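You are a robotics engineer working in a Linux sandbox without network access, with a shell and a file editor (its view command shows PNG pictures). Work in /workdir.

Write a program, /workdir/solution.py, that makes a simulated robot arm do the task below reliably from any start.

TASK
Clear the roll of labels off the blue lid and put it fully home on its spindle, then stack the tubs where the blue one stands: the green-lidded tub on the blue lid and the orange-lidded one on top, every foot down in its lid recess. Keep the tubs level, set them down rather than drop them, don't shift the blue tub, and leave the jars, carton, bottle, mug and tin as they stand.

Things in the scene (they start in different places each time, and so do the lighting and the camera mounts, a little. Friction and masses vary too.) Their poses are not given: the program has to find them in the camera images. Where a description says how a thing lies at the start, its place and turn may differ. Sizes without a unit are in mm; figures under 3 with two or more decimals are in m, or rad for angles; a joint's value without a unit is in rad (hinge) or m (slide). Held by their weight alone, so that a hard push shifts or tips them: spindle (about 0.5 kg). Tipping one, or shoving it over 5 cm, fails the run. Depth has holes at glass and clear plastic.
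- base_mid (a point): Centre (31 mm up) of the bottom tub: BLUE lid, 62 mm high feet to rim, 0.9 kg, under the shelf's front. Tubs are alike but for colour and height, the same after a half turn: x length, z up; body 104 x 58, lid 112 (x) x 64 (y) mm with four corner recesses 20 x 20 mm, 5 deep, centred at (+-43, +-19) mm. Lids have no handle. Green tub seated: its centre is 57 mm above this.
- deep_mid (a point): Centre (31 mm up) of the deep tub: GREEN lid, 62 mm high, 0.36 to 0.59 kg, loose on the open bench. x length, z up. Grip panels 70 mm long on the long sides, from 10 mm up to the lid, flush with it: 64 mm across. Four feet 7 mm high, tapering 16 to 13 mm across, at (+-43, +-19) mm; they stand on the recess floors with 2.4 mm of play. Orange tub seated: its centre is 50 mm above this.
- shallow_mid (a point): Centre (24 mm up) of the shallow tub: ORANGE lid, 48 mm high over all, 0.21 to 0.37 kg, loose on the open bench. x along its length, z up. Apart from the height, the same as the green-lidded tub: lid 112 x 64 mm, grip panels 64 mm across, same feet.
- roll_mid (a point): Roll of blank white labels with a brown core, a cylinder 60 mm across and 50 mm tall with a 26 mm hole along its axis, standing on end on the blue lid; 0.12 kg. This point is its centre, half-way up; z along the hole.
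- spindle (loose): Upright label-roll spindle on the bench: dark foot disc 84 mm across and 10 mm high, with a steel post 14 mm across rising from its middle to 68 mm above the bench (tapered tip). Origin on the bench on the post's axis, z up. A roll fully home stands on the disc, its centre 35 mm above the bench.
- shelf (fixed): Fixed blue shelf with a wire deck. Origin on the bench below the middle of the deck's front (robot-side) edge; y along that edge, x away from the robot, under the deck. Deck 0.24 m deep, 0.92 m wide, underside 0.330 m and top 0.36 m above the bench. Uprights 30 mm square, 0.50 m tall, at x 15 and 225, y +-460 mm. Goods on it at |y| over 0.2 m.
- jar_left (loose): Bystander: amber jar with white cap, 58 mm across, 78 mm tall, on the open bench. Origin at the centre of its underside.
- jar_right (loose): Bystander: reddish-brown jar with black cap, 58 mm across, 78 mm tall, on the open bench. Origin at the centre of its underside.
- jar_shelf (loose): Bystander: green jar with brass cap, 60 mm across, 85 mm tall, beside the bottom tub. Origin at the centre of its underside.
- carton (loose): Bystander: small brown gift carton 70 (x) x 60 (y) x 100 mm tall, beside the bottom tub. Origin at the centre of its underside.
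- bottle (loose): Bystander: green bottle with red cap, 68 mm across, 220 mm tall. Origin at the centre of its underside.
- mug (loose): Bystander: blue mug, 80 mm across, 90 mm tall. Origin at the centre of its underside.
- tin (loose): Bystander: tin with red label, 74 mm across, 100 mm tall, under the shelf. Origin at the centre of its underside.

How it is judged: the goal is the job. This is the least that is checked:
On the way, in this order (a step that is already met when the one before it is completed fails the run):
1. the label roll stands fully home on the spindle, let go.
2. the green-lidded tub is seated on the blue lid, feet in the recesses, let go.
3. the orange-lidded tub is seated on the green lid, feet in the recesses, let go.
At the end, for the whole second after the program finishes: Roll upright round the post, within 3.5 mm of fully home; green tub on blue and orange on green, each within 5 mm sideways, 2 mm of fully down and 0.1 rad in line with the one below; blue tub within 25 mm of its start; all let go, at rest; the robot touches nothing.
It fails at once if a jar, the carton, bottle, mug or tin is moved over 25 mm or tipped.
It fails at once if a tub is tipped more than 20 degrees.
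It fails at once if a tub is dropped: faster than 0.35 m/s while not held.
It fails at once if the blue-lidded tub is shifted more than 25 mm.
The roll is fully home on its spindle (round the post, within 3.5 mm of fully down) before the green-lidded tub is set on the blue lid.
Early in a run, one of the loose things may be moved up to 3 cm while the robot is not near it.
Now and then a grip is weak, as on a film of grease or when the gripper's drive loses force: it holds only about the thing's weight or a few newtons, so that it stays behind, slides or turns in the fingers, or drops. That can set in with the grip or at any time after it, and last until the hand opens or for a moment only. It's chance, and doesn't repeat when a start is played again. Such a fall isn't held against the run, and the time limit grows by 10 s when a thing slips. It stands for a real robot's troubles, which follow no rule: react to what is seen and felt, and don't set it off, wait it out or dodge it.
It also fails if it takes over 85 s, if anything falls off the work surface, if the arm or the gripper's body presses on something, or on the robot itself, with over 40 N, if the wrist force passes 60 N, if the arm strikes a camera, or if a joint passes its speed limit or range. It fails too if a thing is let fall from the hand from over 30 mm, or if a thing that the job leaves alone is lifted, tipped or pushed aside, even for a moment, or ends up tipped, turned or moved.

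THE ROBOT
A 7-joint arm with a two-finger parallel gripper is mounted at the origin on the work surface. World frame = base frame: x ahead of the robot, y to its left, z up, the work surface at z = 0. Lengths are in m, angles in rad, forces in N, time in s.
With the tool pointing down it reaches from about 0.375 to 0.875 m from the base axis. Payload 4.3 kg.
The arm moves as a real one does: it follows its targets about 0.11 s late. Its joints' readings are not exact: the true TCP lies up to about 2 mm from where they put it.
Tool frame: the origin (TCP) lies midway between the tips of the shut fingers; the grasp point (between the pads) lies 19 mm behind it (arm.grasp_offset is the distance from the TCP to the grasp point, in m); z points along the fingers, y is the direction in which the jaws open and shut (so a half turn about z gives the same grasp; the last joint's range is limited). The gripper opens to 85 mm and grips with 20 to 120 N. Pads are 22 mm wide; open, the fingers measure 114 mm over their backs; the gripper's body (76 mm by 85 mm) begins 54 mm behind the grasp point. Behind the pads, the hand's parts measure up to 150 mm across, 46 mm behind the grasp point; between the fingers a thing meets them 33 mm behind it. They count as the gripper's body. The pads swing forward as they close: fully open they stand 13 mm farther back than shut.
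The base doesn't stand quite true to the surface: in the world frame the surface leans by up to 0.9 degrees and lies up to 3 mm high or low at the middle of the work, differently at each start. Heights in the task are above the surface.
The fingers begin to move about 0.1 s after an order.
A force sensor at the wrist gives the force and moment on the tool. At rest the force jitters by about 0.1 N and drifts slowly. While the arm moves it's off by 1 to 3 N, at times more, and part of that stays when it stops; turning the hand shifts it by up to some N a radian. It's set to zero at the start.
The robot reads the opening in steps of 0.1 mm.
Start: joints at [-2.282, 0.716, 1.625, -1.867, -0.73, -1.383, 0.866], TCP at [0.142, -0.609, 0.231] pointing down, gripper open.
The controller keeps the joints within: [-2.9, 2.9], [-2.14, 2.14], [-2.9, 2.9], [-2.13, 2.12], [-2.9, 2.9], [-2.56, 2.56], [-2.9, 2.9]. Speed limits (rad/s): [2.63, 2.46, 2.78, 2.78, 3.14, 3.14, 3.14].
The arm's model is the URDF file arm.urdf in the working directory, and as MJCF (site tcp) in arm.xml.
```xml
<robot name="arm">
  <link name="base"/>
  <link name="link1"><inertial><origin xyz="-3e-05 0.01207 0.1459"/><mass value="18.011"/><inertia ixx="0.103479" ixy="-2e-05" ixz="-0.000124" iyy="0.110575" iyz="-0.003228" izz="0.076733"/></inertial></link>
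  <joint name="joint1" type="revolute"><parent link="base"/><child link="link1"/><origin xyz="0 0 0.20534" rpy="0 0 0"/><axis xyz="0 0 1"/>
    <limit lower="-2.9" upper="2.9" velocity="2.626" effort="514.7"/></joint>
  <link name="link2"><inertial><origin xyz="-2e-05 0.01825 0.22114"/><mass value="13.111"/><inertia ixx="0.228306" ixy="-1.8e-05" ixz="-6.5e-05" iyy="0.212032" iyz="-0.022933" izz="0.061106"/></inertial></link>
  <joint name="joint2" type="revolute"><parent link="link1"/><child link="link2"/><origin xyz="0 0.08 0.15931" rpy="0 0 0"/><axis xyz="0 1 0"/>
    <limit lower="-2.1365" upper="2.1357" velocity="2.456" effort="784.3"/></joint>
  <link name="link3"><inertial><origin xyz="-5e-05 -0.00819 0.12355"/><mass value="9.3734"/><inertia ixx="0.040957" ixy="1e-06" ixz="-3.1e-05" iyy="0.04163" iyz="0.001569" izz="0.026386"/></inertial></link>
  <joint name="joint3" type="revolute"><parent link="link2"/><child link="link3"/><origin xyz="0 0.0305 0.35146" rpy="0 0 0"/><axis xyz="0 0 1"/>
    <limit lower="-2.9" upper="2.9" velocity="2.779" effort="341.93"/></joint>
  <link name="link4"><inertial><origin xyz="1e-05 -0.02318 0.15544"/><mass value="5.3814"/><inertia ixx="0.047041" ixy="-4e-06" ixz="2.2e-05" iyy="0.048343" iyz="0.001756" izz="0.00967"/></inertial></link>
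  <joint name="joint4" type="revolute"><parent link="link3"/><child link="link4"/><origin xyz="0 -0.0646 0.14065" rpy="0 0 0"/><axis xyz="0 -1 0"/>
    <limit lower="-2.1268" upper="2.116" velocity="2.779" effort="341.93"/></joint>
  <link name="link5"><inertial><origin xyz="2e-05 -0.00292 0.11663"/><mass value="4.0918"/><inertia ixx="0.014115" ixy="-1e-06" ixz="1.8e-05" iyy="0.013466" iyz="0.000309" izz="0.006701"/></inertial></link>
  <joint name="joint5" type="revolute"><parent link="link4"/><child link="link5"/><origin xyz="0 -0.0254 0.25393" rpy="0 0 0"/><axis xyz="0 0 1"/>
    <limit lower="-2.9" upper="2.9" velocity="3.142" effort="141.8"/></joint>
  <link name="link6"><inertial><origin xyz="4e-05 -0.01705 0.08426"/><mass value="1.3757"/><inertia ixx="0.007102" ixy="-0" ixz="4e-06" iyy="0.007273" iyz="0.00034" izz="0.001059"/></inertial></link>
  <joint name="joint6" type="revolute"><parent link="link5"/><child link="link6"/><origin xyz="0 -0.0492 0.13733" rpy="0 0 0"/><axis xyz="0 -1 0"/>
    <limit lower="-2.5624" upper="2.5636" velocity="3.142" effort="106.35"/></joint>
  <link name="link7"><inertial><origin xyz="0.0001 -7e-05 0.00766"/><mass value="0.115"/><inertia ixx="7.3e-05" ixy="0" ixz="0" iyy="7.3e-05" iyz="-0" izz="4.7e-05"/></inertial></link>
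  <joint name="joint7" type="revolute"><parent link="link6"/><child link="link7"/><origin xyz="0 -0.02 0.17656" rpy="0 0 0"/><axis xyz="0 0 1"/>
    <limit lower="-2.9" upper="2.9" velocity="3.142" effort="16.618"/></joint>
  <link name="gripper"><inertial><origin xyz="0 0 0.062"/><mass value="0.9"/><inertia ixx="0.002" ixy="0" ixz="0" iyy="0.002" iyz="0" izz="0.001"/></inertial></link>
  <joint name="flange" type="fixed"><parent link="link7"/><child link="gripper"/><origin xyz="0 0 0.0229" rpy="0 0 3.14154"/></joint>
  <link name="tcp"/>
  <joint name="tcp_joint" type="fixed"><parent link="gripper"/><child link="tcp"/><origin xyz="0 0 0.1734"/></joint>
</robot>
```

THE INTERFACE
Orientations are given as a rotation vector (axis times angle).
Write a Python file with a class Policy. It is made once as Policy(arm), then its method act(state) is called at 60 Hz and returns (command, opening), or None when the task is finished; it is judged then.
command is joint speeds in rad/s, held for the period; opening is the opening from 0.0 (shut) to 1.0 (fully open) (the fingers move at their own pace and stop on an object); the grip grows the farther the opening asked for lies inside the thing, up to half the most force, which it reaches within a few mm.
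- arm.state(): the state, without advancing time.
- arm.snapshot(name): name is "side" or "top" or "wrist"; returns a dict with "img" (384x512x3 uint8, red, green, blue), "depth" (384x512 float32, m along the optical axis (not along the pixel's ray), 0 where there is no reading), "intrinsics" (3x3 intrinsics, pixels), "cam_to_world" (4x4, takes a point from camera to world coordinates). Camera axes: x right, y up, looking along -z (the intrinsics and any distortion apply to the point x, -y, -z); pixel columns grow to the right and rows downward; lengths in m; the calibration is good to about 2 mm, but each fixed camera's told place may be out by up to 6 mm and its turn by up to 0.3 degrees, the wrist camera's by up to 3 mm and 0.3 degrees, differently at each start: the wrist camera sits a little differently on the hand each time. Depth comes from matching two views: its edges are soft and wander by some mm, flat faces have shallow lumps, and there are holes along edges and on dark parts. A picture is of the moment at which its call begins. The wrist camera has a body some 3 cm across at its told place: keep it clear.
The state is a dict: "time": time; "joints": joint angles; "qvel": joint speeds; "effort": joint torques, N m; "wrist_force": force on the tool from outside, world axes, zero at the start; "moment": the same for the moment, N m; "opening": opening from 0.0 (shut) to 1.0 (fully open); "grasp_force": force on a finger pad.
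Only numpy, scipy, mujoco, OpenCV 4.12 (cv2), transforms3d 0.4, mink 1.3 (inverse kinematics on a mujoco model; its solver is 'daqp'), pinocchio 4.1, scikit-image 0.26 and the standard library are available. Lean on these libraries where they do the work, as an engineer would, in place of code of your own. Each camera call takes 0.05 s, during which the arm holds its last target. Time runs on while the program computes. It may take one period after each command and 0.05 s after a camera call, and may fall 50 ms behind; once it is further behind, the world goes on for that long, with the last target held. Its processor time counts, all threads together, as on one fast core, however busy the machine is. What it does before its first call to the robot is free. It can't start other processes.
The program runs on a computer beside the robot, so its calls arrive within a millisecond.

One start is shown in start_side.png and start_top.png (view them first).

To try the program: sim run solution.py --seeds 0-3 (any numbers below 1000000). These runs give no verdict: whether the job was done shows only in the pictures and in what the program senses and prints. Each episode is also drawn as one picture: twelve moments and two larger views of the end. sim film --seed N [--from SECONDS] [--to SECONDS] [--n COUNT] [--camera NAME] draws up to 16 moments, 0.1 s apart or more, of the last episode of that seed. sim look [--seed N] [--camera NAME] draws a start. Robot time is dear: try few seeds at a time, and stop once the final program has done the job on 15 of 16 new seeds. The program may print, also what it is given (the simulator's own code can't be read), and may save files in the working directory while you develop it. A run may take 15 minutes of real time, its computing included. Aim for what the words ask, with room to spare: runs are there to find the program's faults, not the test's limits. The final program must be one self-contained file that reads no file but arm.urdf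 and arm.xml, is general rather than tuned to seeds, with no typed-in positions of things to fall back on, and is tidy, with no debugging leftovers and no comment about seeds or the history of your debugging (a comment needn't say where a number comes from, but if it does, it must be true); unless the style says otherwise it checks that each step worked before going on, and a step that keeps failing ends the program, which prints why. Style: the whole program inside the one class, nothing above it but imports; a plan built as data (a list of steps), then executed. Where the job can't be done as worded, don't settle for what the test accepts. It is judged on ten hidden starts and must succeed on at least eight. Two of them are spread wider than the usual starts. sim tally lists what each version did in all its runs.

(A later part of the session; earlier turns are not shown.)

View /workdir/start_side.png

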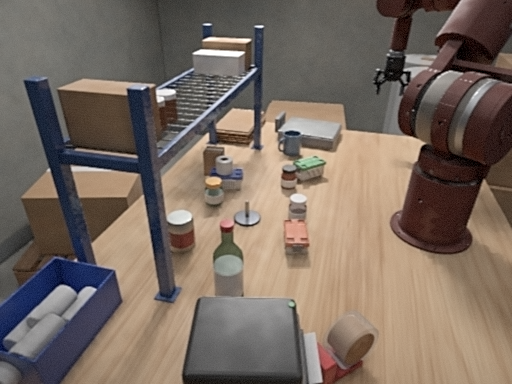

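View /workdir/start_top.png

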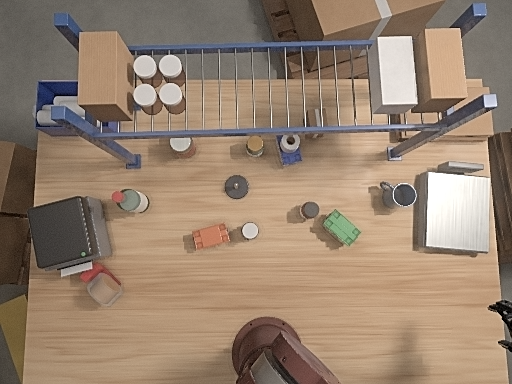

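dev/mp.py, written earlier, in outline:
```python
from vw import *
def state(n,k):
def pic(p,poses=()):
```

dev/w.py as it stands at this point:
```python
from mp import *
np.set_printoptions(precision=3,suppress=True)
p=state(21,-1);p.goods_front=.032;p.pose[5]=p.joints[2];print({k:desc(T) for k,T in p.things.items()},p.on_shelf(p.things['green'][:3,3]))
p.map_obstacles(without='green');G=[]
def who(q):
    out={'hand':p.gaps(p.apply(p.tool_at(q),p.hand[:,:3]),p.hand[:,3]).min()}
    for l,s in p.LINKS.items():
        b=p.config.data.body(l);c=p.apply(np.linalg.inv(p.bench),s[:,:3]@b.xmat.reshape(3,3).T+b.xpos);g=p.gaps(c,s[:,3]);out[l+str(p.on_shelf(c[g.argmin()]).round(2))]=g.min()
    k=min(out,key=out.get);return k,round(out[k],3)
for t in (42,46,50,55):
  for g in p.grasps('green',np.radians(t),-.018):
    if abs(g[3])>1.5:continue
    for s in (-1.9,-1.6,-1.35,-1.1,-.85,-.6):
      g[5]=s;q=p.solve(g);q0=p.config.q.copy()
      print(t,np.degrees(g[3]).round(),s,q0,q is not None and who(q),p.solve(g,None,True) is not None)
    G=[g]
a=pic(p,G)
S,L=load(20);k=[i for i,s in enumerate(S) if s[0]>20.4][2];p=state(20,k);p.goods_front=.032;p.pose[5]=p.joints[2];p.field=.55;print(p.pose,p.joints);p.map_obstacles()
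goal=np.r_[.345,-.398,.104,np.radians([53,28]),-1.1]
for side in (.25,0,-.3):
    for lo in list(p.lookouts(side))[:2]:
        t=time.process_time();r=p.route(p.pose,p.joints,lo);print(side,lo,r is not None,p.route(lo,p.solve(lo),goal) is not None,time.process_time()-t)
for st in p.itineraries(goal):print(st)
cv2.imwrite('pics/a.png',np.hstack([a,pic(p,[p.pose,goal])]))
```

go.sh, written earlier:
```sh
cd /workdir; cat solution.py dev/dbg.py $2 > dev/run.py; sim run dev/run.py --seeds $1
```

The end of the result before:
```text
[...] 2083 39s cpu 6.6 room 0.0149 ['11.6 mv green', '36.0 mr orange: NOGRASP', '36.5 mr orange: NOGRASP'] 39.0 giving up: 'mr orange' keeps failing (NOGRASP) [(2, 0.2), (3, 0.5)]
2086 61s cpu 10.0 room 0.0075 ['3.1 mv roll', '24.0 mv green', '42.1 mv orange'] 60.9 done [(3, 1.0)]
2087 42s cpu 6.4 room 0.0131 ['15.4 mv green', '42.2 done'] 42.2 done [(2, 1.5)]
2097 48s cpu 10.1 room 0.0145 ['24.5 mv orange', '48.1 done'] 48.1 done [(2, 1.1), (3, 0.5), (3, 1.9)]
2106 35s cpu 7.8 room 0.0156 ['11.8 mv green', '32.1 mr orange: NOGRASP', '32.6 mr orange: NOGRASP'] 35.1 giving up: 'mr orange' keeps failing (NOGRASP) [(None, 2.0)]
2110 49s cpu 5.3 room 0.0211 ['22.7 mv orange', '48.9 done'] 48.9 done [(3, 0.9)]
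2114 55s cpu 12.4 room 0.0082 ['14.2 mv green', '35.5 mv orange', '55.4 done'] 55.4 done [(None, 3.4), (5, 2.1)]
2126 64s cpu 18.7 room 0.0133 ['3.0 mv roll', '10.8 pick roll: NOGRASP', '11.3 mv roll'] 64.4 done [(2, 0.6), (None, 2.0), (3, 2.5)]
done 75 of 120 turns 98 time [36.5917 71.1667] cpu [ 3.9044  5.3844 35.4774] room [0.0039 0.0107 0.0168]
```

```bash
cd /workdir; for s in 213 251; do bash dev/go.sh $s 2>&1 | cut -c1-150; done
```

```text
seed 213: ran (70.87 s, 6.92 s of it while the program computed)
  peaks (forces smoothed over 0.04 s; joint_speed as a share of its limit): {'wrist_N': 18.43, 'joint_speed': 0.7}
  printed:
    log 22
      2.8 s     fit#5 blue [538.9  74.5  61.9] yaw 0.1 up [0. 0.] moved [ 1.  -8.8 -1.9]
      2.8 s     grasp roll [0.541 0.076 0.084] [ 15.  28. -63.] slide 0.0 room 0.0200
      2.8 s     grasp roll [0.541 0.076 0.084] [ 15.  28. -63.] slide 0.0 room 0.0200
      4.3 s     fit#8 roll [532.5  73.8 112. ] yaw 178.7 up [ 0.002 -0.003] moved [-3.6 -0.5 -0.3]
      4.3 s     fit#8 blue [538.9  74.6  62. ] yaw 1.2 up [0. 0.] moved [-0.   0.1  0.2]
      6.9 s     fit#9 roll [532.1  76.8 127.7] yaw 15.2 up [-0.003 -0.002] moved [-1.3  1.5  0.9]
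      9.3 s     fit#10 roll [ 428.6 -318.2  156.5] yaw 15.1 up [-0.001 -0.001] moved [-0. -0.  0.]
      9.3 s     fit#10 spindle [ 428.1 -317.3    8.1] yaw 104.7 up [0. 0.] moved [ 1.7 -0.3 -0.7]
     14.7 s     lower short 0.0 err [ 0.4 -0.1 -0. ] F [-0.2 -2.7 14.3]
     15.6 s     fit#11 roll [ 427.8 -317.6   58. ] yaw 15.0 up [0.003 0.004] moved [-0.7 -0.3 -0.1]
     15.6 s  roll on spindle: 0.5 mm aside, -0.2 mm up, turned 0.000 rad, leaning 0.005 rad
     17.9 s     grasp green none
     17.9 s     grasp green [0.601 0.37  0.055] [ 30.  53. -92.] slide -0.018 room 0.0137
     17.9 s  moving the green to an open spot first
     20.5 s     fit#16 green [595.8 372.2  62.5] yaw 31.7 up [0.01  0.006] moved [-3.2 -2.3 -0.7]
     23.0 s     fit#17 green [595.6 375.1  76.2] yaw 32.0 up [0.038 0.019] moved [ 0.4 -0.  -1.4]
     29.5 s     fit#19 green [ 371.1 -130.9   91.3] yaw 55.3 up [-0.024 -0.004] moved [-2.3  1.6  0.4]
     31.7 s     lower short -0.7 err [ 0.5  0.2 -0.8] F [ 0.7 -3.5  7.9]
     32.5 s     grasp green [ 0.373 -0.126  0.03 ] [ 55.  28. -34.] slide 0.0 room 0.0138
     33.5 s     fit#20 green [ 368.7 -136.3   60.2] yaw 55.0 up [0.002 0.004] moved [-1.2 -1.8 -0.4]
     35.9 s     fit#21 green [ 369.1 -136.6   77.7] yaw 55.1 up [0.002 0.012] moved [-0.3 -0.1  1.1]
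     38.3 s     fit#22 green [534.2  75.5 159.9] yaw 1.4 up [ 0.012 -0.001] moved [ 0.1 -0.3 -0.3]
     38.3 s     fit#22 blue [539.5  76.4  62.5] yaw 1.2 up [0. 0.] moved [0.6 1.8 0.4]
     41.5 s     lower short -0.0 err [ 0.2  0.5 -0.1] F [4.2 1.  1.7]
     42.3 s     fit#23 green [539.8  78.4 119.4] yaw 1.5 up [ 0. -0.] moved [0.  1.5 0.1]
     42.3 s  green on blue: 2.0 mm aside, -0.1 mm up, turned 0.005 rad, leaning 0.000 rad
     42.3 s     grasp orange none
     42.3 s     grasp orange [ 0.422 -0.003  0.02 ] [128. -30. -92.] slide 0.018 room 0.0160
     42.3 s  moving the orange to an open spot first
     44.7 s     fit#26 orange [423.4 -11.5  47.4] yaw 127.1 up [-0.005  0.003] moved [-0.3  0.4 -0.5]
     47.2 s     fit#27 orange [424.8  -9.9  64.8] yaw 127.3 up [-0.006  0.001] moved [ 0.4 -0.6  1.9]
     50.6 s     fit#29 orange [ 238.4 -308.1   71.4] yaw 22.9 up [-0.003 -0.001] moved [ 0.4  0.1 -0.1]
     52.8 s     lower short -0.0 err [ 0.4 -0.1 -0.1] F [4.3 4.1 9.1]
     53.5 s     grasp orange [ 0.251 -0.305  0.021] [ 23.  36. -63.] slide 0.0 room 0.0200
     55.4 s     fit#30 orange [ 236.9 -307.2   45.8] yaw 21.9 up [ 0.006 -0.005] moved [ 2.3 -2.6 -0.5]
     57.9 s     fit#31 orange [ 238.  -309.6   62.3] yaw 22.1 up [0.001 0.007] moved [ 0.3 -0.3  0.7]
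     65.2 s     fit#32 orange [526.4  78.  202.4] yaw 1.2 up [-0.004 -0.011] moved [-0.  -0.2 -0.1]
     65.2 s     fit#32 green [539.4  78.4 119.5] yaw 1.5 up [ 0. -0.] moved [-0.4 -0.   0.1]
     68.3 s     lower short 0.0 err [ 0.3  0.3 -0.1] F [-1.3  0.5 11. ]
     69.2 s     fit#33 orange [539.3  77.9 163. ] yaw 1.1 up [-0.008 -0.004] moved [-0.4 -0.7  0.5]
     69.2 s  orange on green: 0.5 mm aside, 0.4 mm up, turned 0.007 rad, leaning 0.009 rad
     69.6 s  green on blue: 1.9 mm aside, 0.1 mm up, turned 0.005 rad, leaning 0.000 rad
     69.6 s  done
seed 213 drawn, picture: /workdir/pics/film_65_213.png
1 run
seed 251: ran (60.98 s, 4.72 s of it while the program computed)
  peaks (forces smoothed over 0.04 s; joint_speed as a share of its limit): {'wrist_N': 15.78, 'joint_speed': 0.71}
  printed:
    log 23
      2.7 s     fit#5 blue [553.9  -4.9  61.8] yaw -22.4 up [0. 0.] moved [-3.7  2.6 -2.1]
      3.9 s     grasp roll [ 0.564 -0.012  0.088] [-30.  50. -92.] slide 0.0 room 0.0200
      3.9 s     grasp roll [ 0.564 -0.012  0.088] [-30.  50. -92.] slide 0.0 room 0.0200
      6.1 s     fit#10 roll [555.   -4.5 111.3] yaw 164.2 up [0.008 0.002] moved [-0.6  1.  -0. ]
      6.1 s     fit#10 blue [555.7  -4.5  61.3] yaw -23.0 up [0. 0.] moved [ 1.8  0.4 -0.5]
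      8.7 s     fit#11 roll [ 5.568e+02 -3.000e-01  1.279e+02] yaw -29.9 up [-0.005 -0.005] moved [1.6 2.4 1.5]
     11.2 s     fit#12 roll [ 582.5 -328.2  148.1] yaw -30.3 up [ 0.002 -0.001] moved [ 0.1 -0.1 -0. ]
     11.2 s     fit#12 spindle [ 600.6 -332.6    6.7] yaw 58.6 up [0. 0.] moved [ 2.4 -0.7 -0.7]
     16.7 s     lower short -0.4 err [ 0.5  0.  -0.4] F [-3.4  0.6  0.8]
     17.6 s     fit#13 roll [ 599.8 -332.6   56.6] yaw -30.0 up [-0.    -0.002] moved [-1.3 -0.   0.4]
     17.6 s  roll on spindle: 0.8 mm aside, -0.0 mm up, turned 0.000 rad, leaning 0.002 rad
     17.6 s     grasp green none
     17.6 s     grasp green [0.434 0.369 0.034] [122.  -0. -63.] slide 0 room 0.0160
     17.6 s  moving the green to an open spot first
     20.6 s     fit#16 green [437.2 367.6  65.4] yaw 122.6 up [-0.007  0.002] moved [ 1.3 -2.2 -0.6]
     23.1 s     fit#17 green [438.  366.6  83.2] yaw 122.4 up [-0.006  0.005] moved [1.1 0.2 1.5]
     24.0 s     fit#19 green [435.5 369.5  84.8] yaw 90.7 up [0.001 0.001] moved [0.1 0.1 0.1]
     25.9 s     lower short -0.0 err [-0.   0.5 -0.1] F [-3.9  0.4 16.2]
     26.7 s     grasp green [0.439 0.378 0.036] [ 90.  28. -63.] slide 0.0 room 0.0200
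     27.7 s     fit#20 green [436.2 366.7  63.4] yaw 90.1 up [-0.007  0.004] moved [ 0.1 -2.5 -0.5]
     30.2 s     fit#21 green [436.3 367.1  80.5] yaw 90.1 up [-0.001  0.001] moved [ 0.3 -0.2  1. ]
     32.6 s     fit#22 green [547.   0. 156.] yaw -23.0 up [ 0.006 -0.003] moved [ 0.1  0.  -0.2]
     32.6 s     fit#22 blue [556.1  -5.1  62.5] yaw -23.0 up [0. 0.] moved [ 0.4 -0.6  1.3]
     35.7 s     lower short -0.0 err [ 0.1  0.1 -0.1] F [-2.1  1.2  2.6]
     36.6 s     fit#23 green [556.4  -5.2 119.3] yaw -23.0 up [0.009 0.   ] moved [ 0.1 -0.1 -0.1]
     36.6 s  green on blue: 0.3 mm aside, -0.2 mm up, turned 0.000 rad, leaning 0.009 rad
     36.6 s     grasp orange none
     36.6 s     grasp orange [0.473 0.101 0.02 ] [64. -0. -6.] slide 0.018 room 0.0160
     36.6 s  moving the orange to an open spot first
     38.5 s     fit#26 orange [464.8  84.   49.4] yaw 61.7 up [-0.004  0.001] moved [-0.5 -1.2 -0.5]
     41.0 s     fit#27 orange [464.8  83.8  66.6] yaw 61.8 up [-0.004 -0.003] moved [-0.3 -0.3  1.4]
     43.8 s     fit#29 orange [327.6 320.2  67.5] yaw 94.3 up [ 0.011 -0.063] moved [ 0.6  0.3 -2.2]
     46.0 s     lower short 0.4 err [0.4 0.7 0.2] F [0.1 1.8 4.6]
     46.8 s     grasp orange [0.333 0.333 0.026] [ 94.  36. -63.] slide 0.0 room 0.0137
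     48.6 s     fit#30 orange [328.6 318.8  48.3] yaw 94.2 up [-0.008  0.002] moved [-2.  -2.1 -2.2]
     51.2 s     fit#31 orange [331.  318.6  63.6] yaw 94.2 up [-0.003  0.007] moved [ 1.  -0.7  0.4]
     55.0 s     fit#32 orange [ 5.415e+02 -1.000e-01  1.947e+02] yaw -23.2 up [ 0.029 -0.009] moved [ 0.4  0.6 -0.6]
     55.0 s     fit#32 green [556.5  -5.1 119. ] yaw -23.0 up [0.009 0.   ] moved [ 0.1  0.1 -0.3]
     58.3 s     lower short -0.2 err [ 0.4  0.1 -0.3] F [-2.3  2.   0.9]
     59.3 s     fit#33 orange [556.7  -5.9 162. ] yaw -23.5 up [ 0.007 -0.004] moved [-0.5 -0.8  0.2]
     59.3 s  orange on green: 0.9 mm aside, -0.1 mm up, turned 0.008 rad, leaning 0.004 rad
     59.7 s  green on blue: 0.4 mm aside, -0.5 mm up, turned 0.000 rad, leaning 0.009 rad
     59.7 s  done
seed 251 drawn, picture: /workdir/pics/film_66_251.png
1 run
```

View /workdir/pics/film_65_213.png

View /workdir/pics/film_66_251.png

```bash
cd /workdir; sim film --help; cat > dev/w.py <<'E'
from mp import *
for n in (17,20,22,23):
    S,L=load(n);t=np.array([l[0]['time'] for l in L]);F=np.array([l[0]['wrist_force'] for l in L]);g=np.array([l[0]['grasp_force'] for l in L]);sp=np.array([np.abs(l[0]['qvel']).max() for l in L])
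    d=np.linalg.norm(F[6:]-F[:-6],axis=1);m=(d>4)&(sp[6:]>.15);print(n,[(round(a,1),round(b,1)) for a,b in zip(t[6:][m][::5],d[m][::5])])
E
cd dev; python w.py
```

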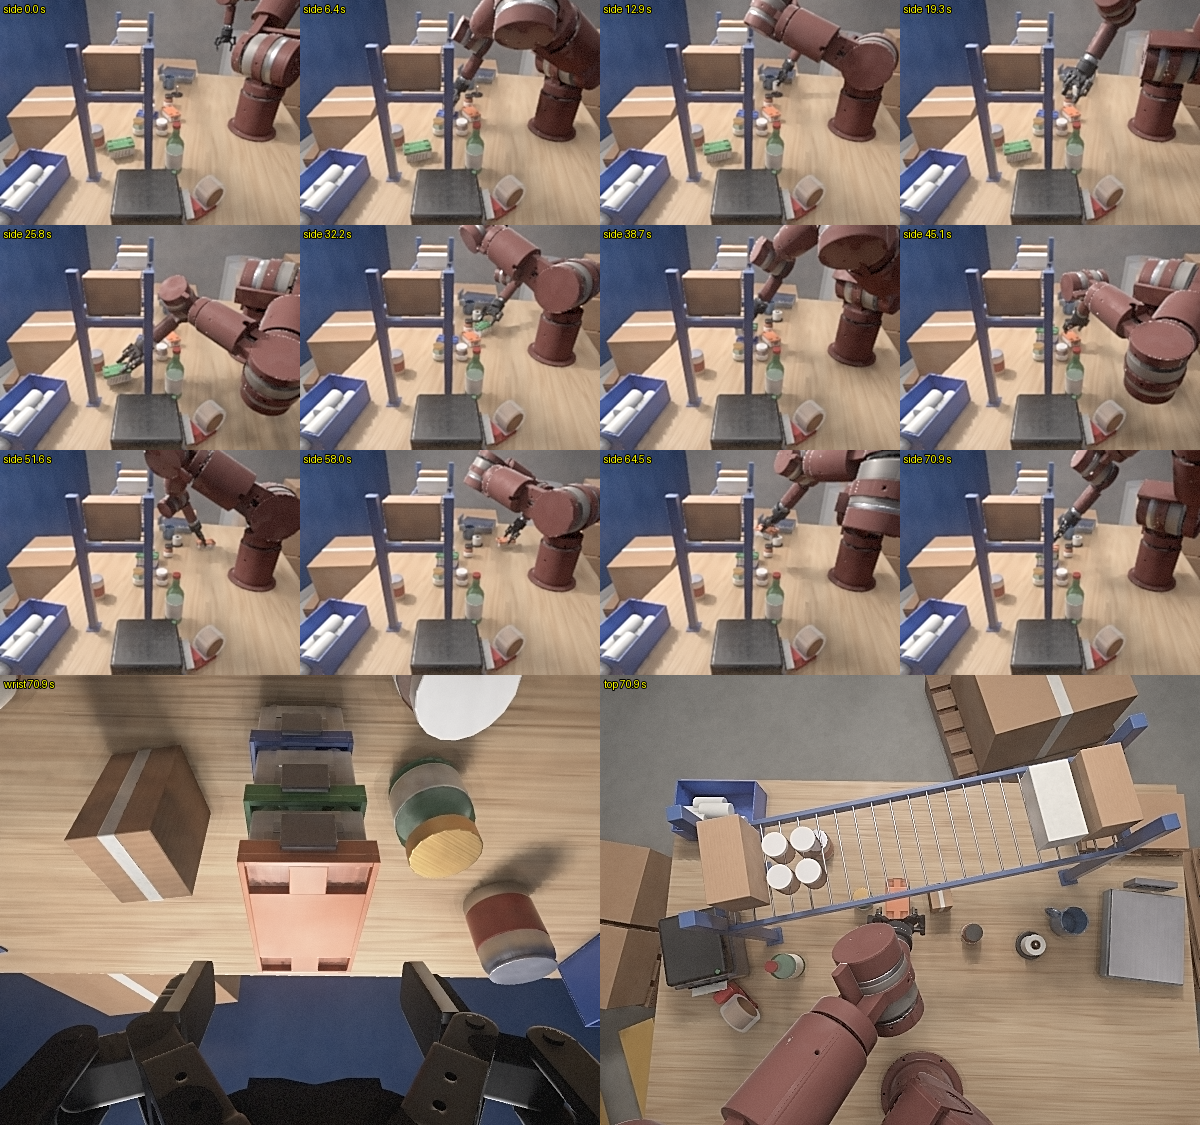

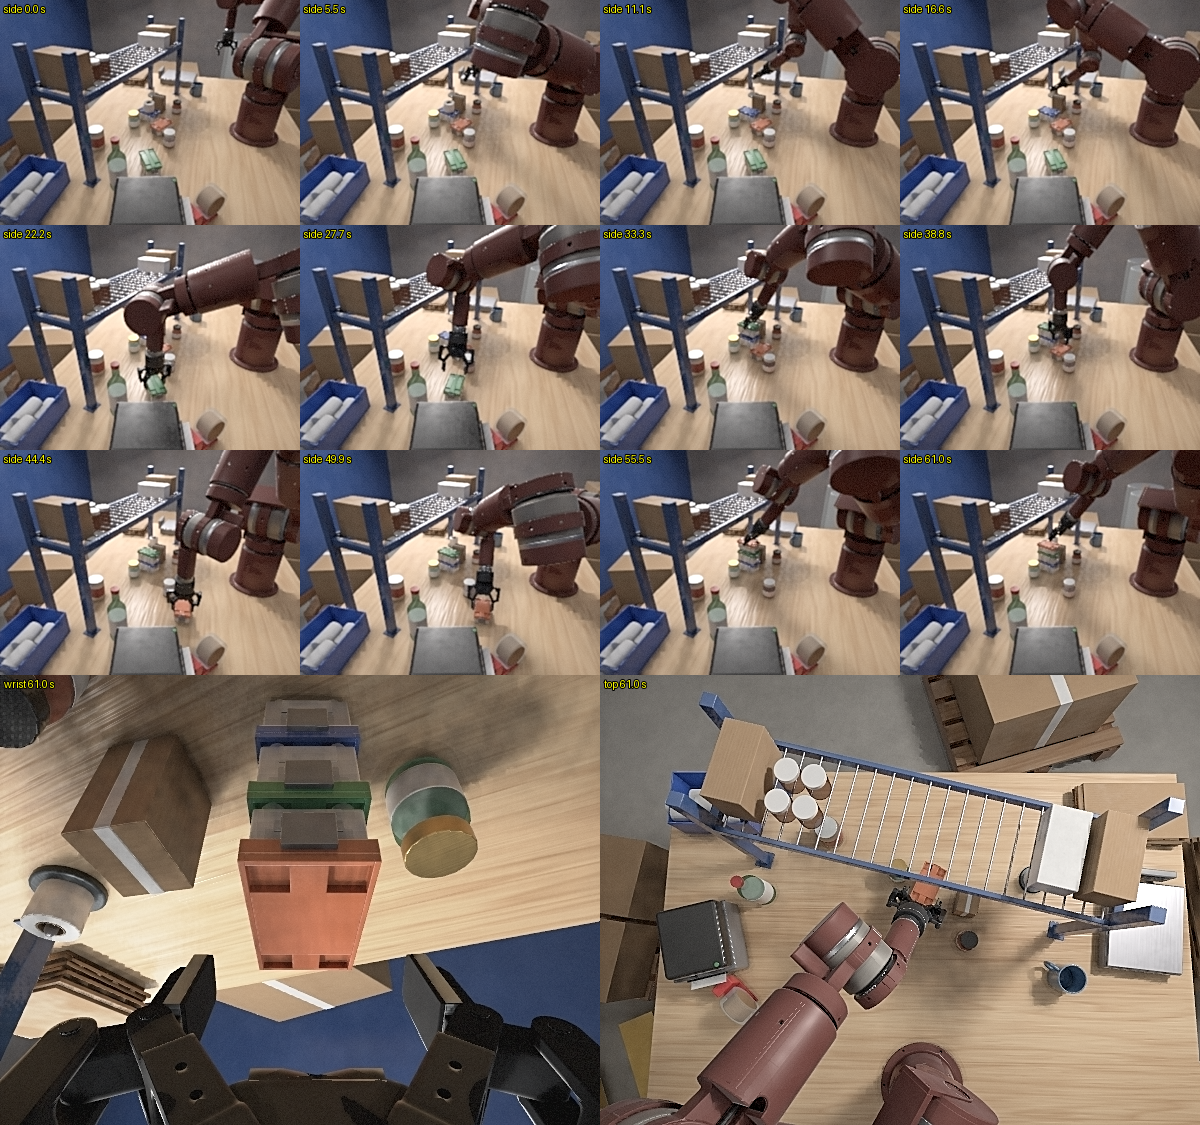

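```text
usage: sim film [-h] [--seed SEED] [--from START] [--to STOP] [--n N]
                [--camera CAMERA]

options:
  -h, --help       show this help message and exit
  --seed SEED
  --from START
  --to STOP
  --n N
  --camera CAMERA
17 [(np.float64(1.0), np.float64(4.1)), (np.float64(34.2), np.float64(4.2))]
20 [(np.float64(0.9), np.float64(4.1))]
22 [(np.float64(0.8), np.float64(4.3)), (np.float64(28.0), np.float64(4.7))]
23 [(np.float64(1.4), np.float64(4.0)), (np.float64(37.9), np.float64(4.0))]
```

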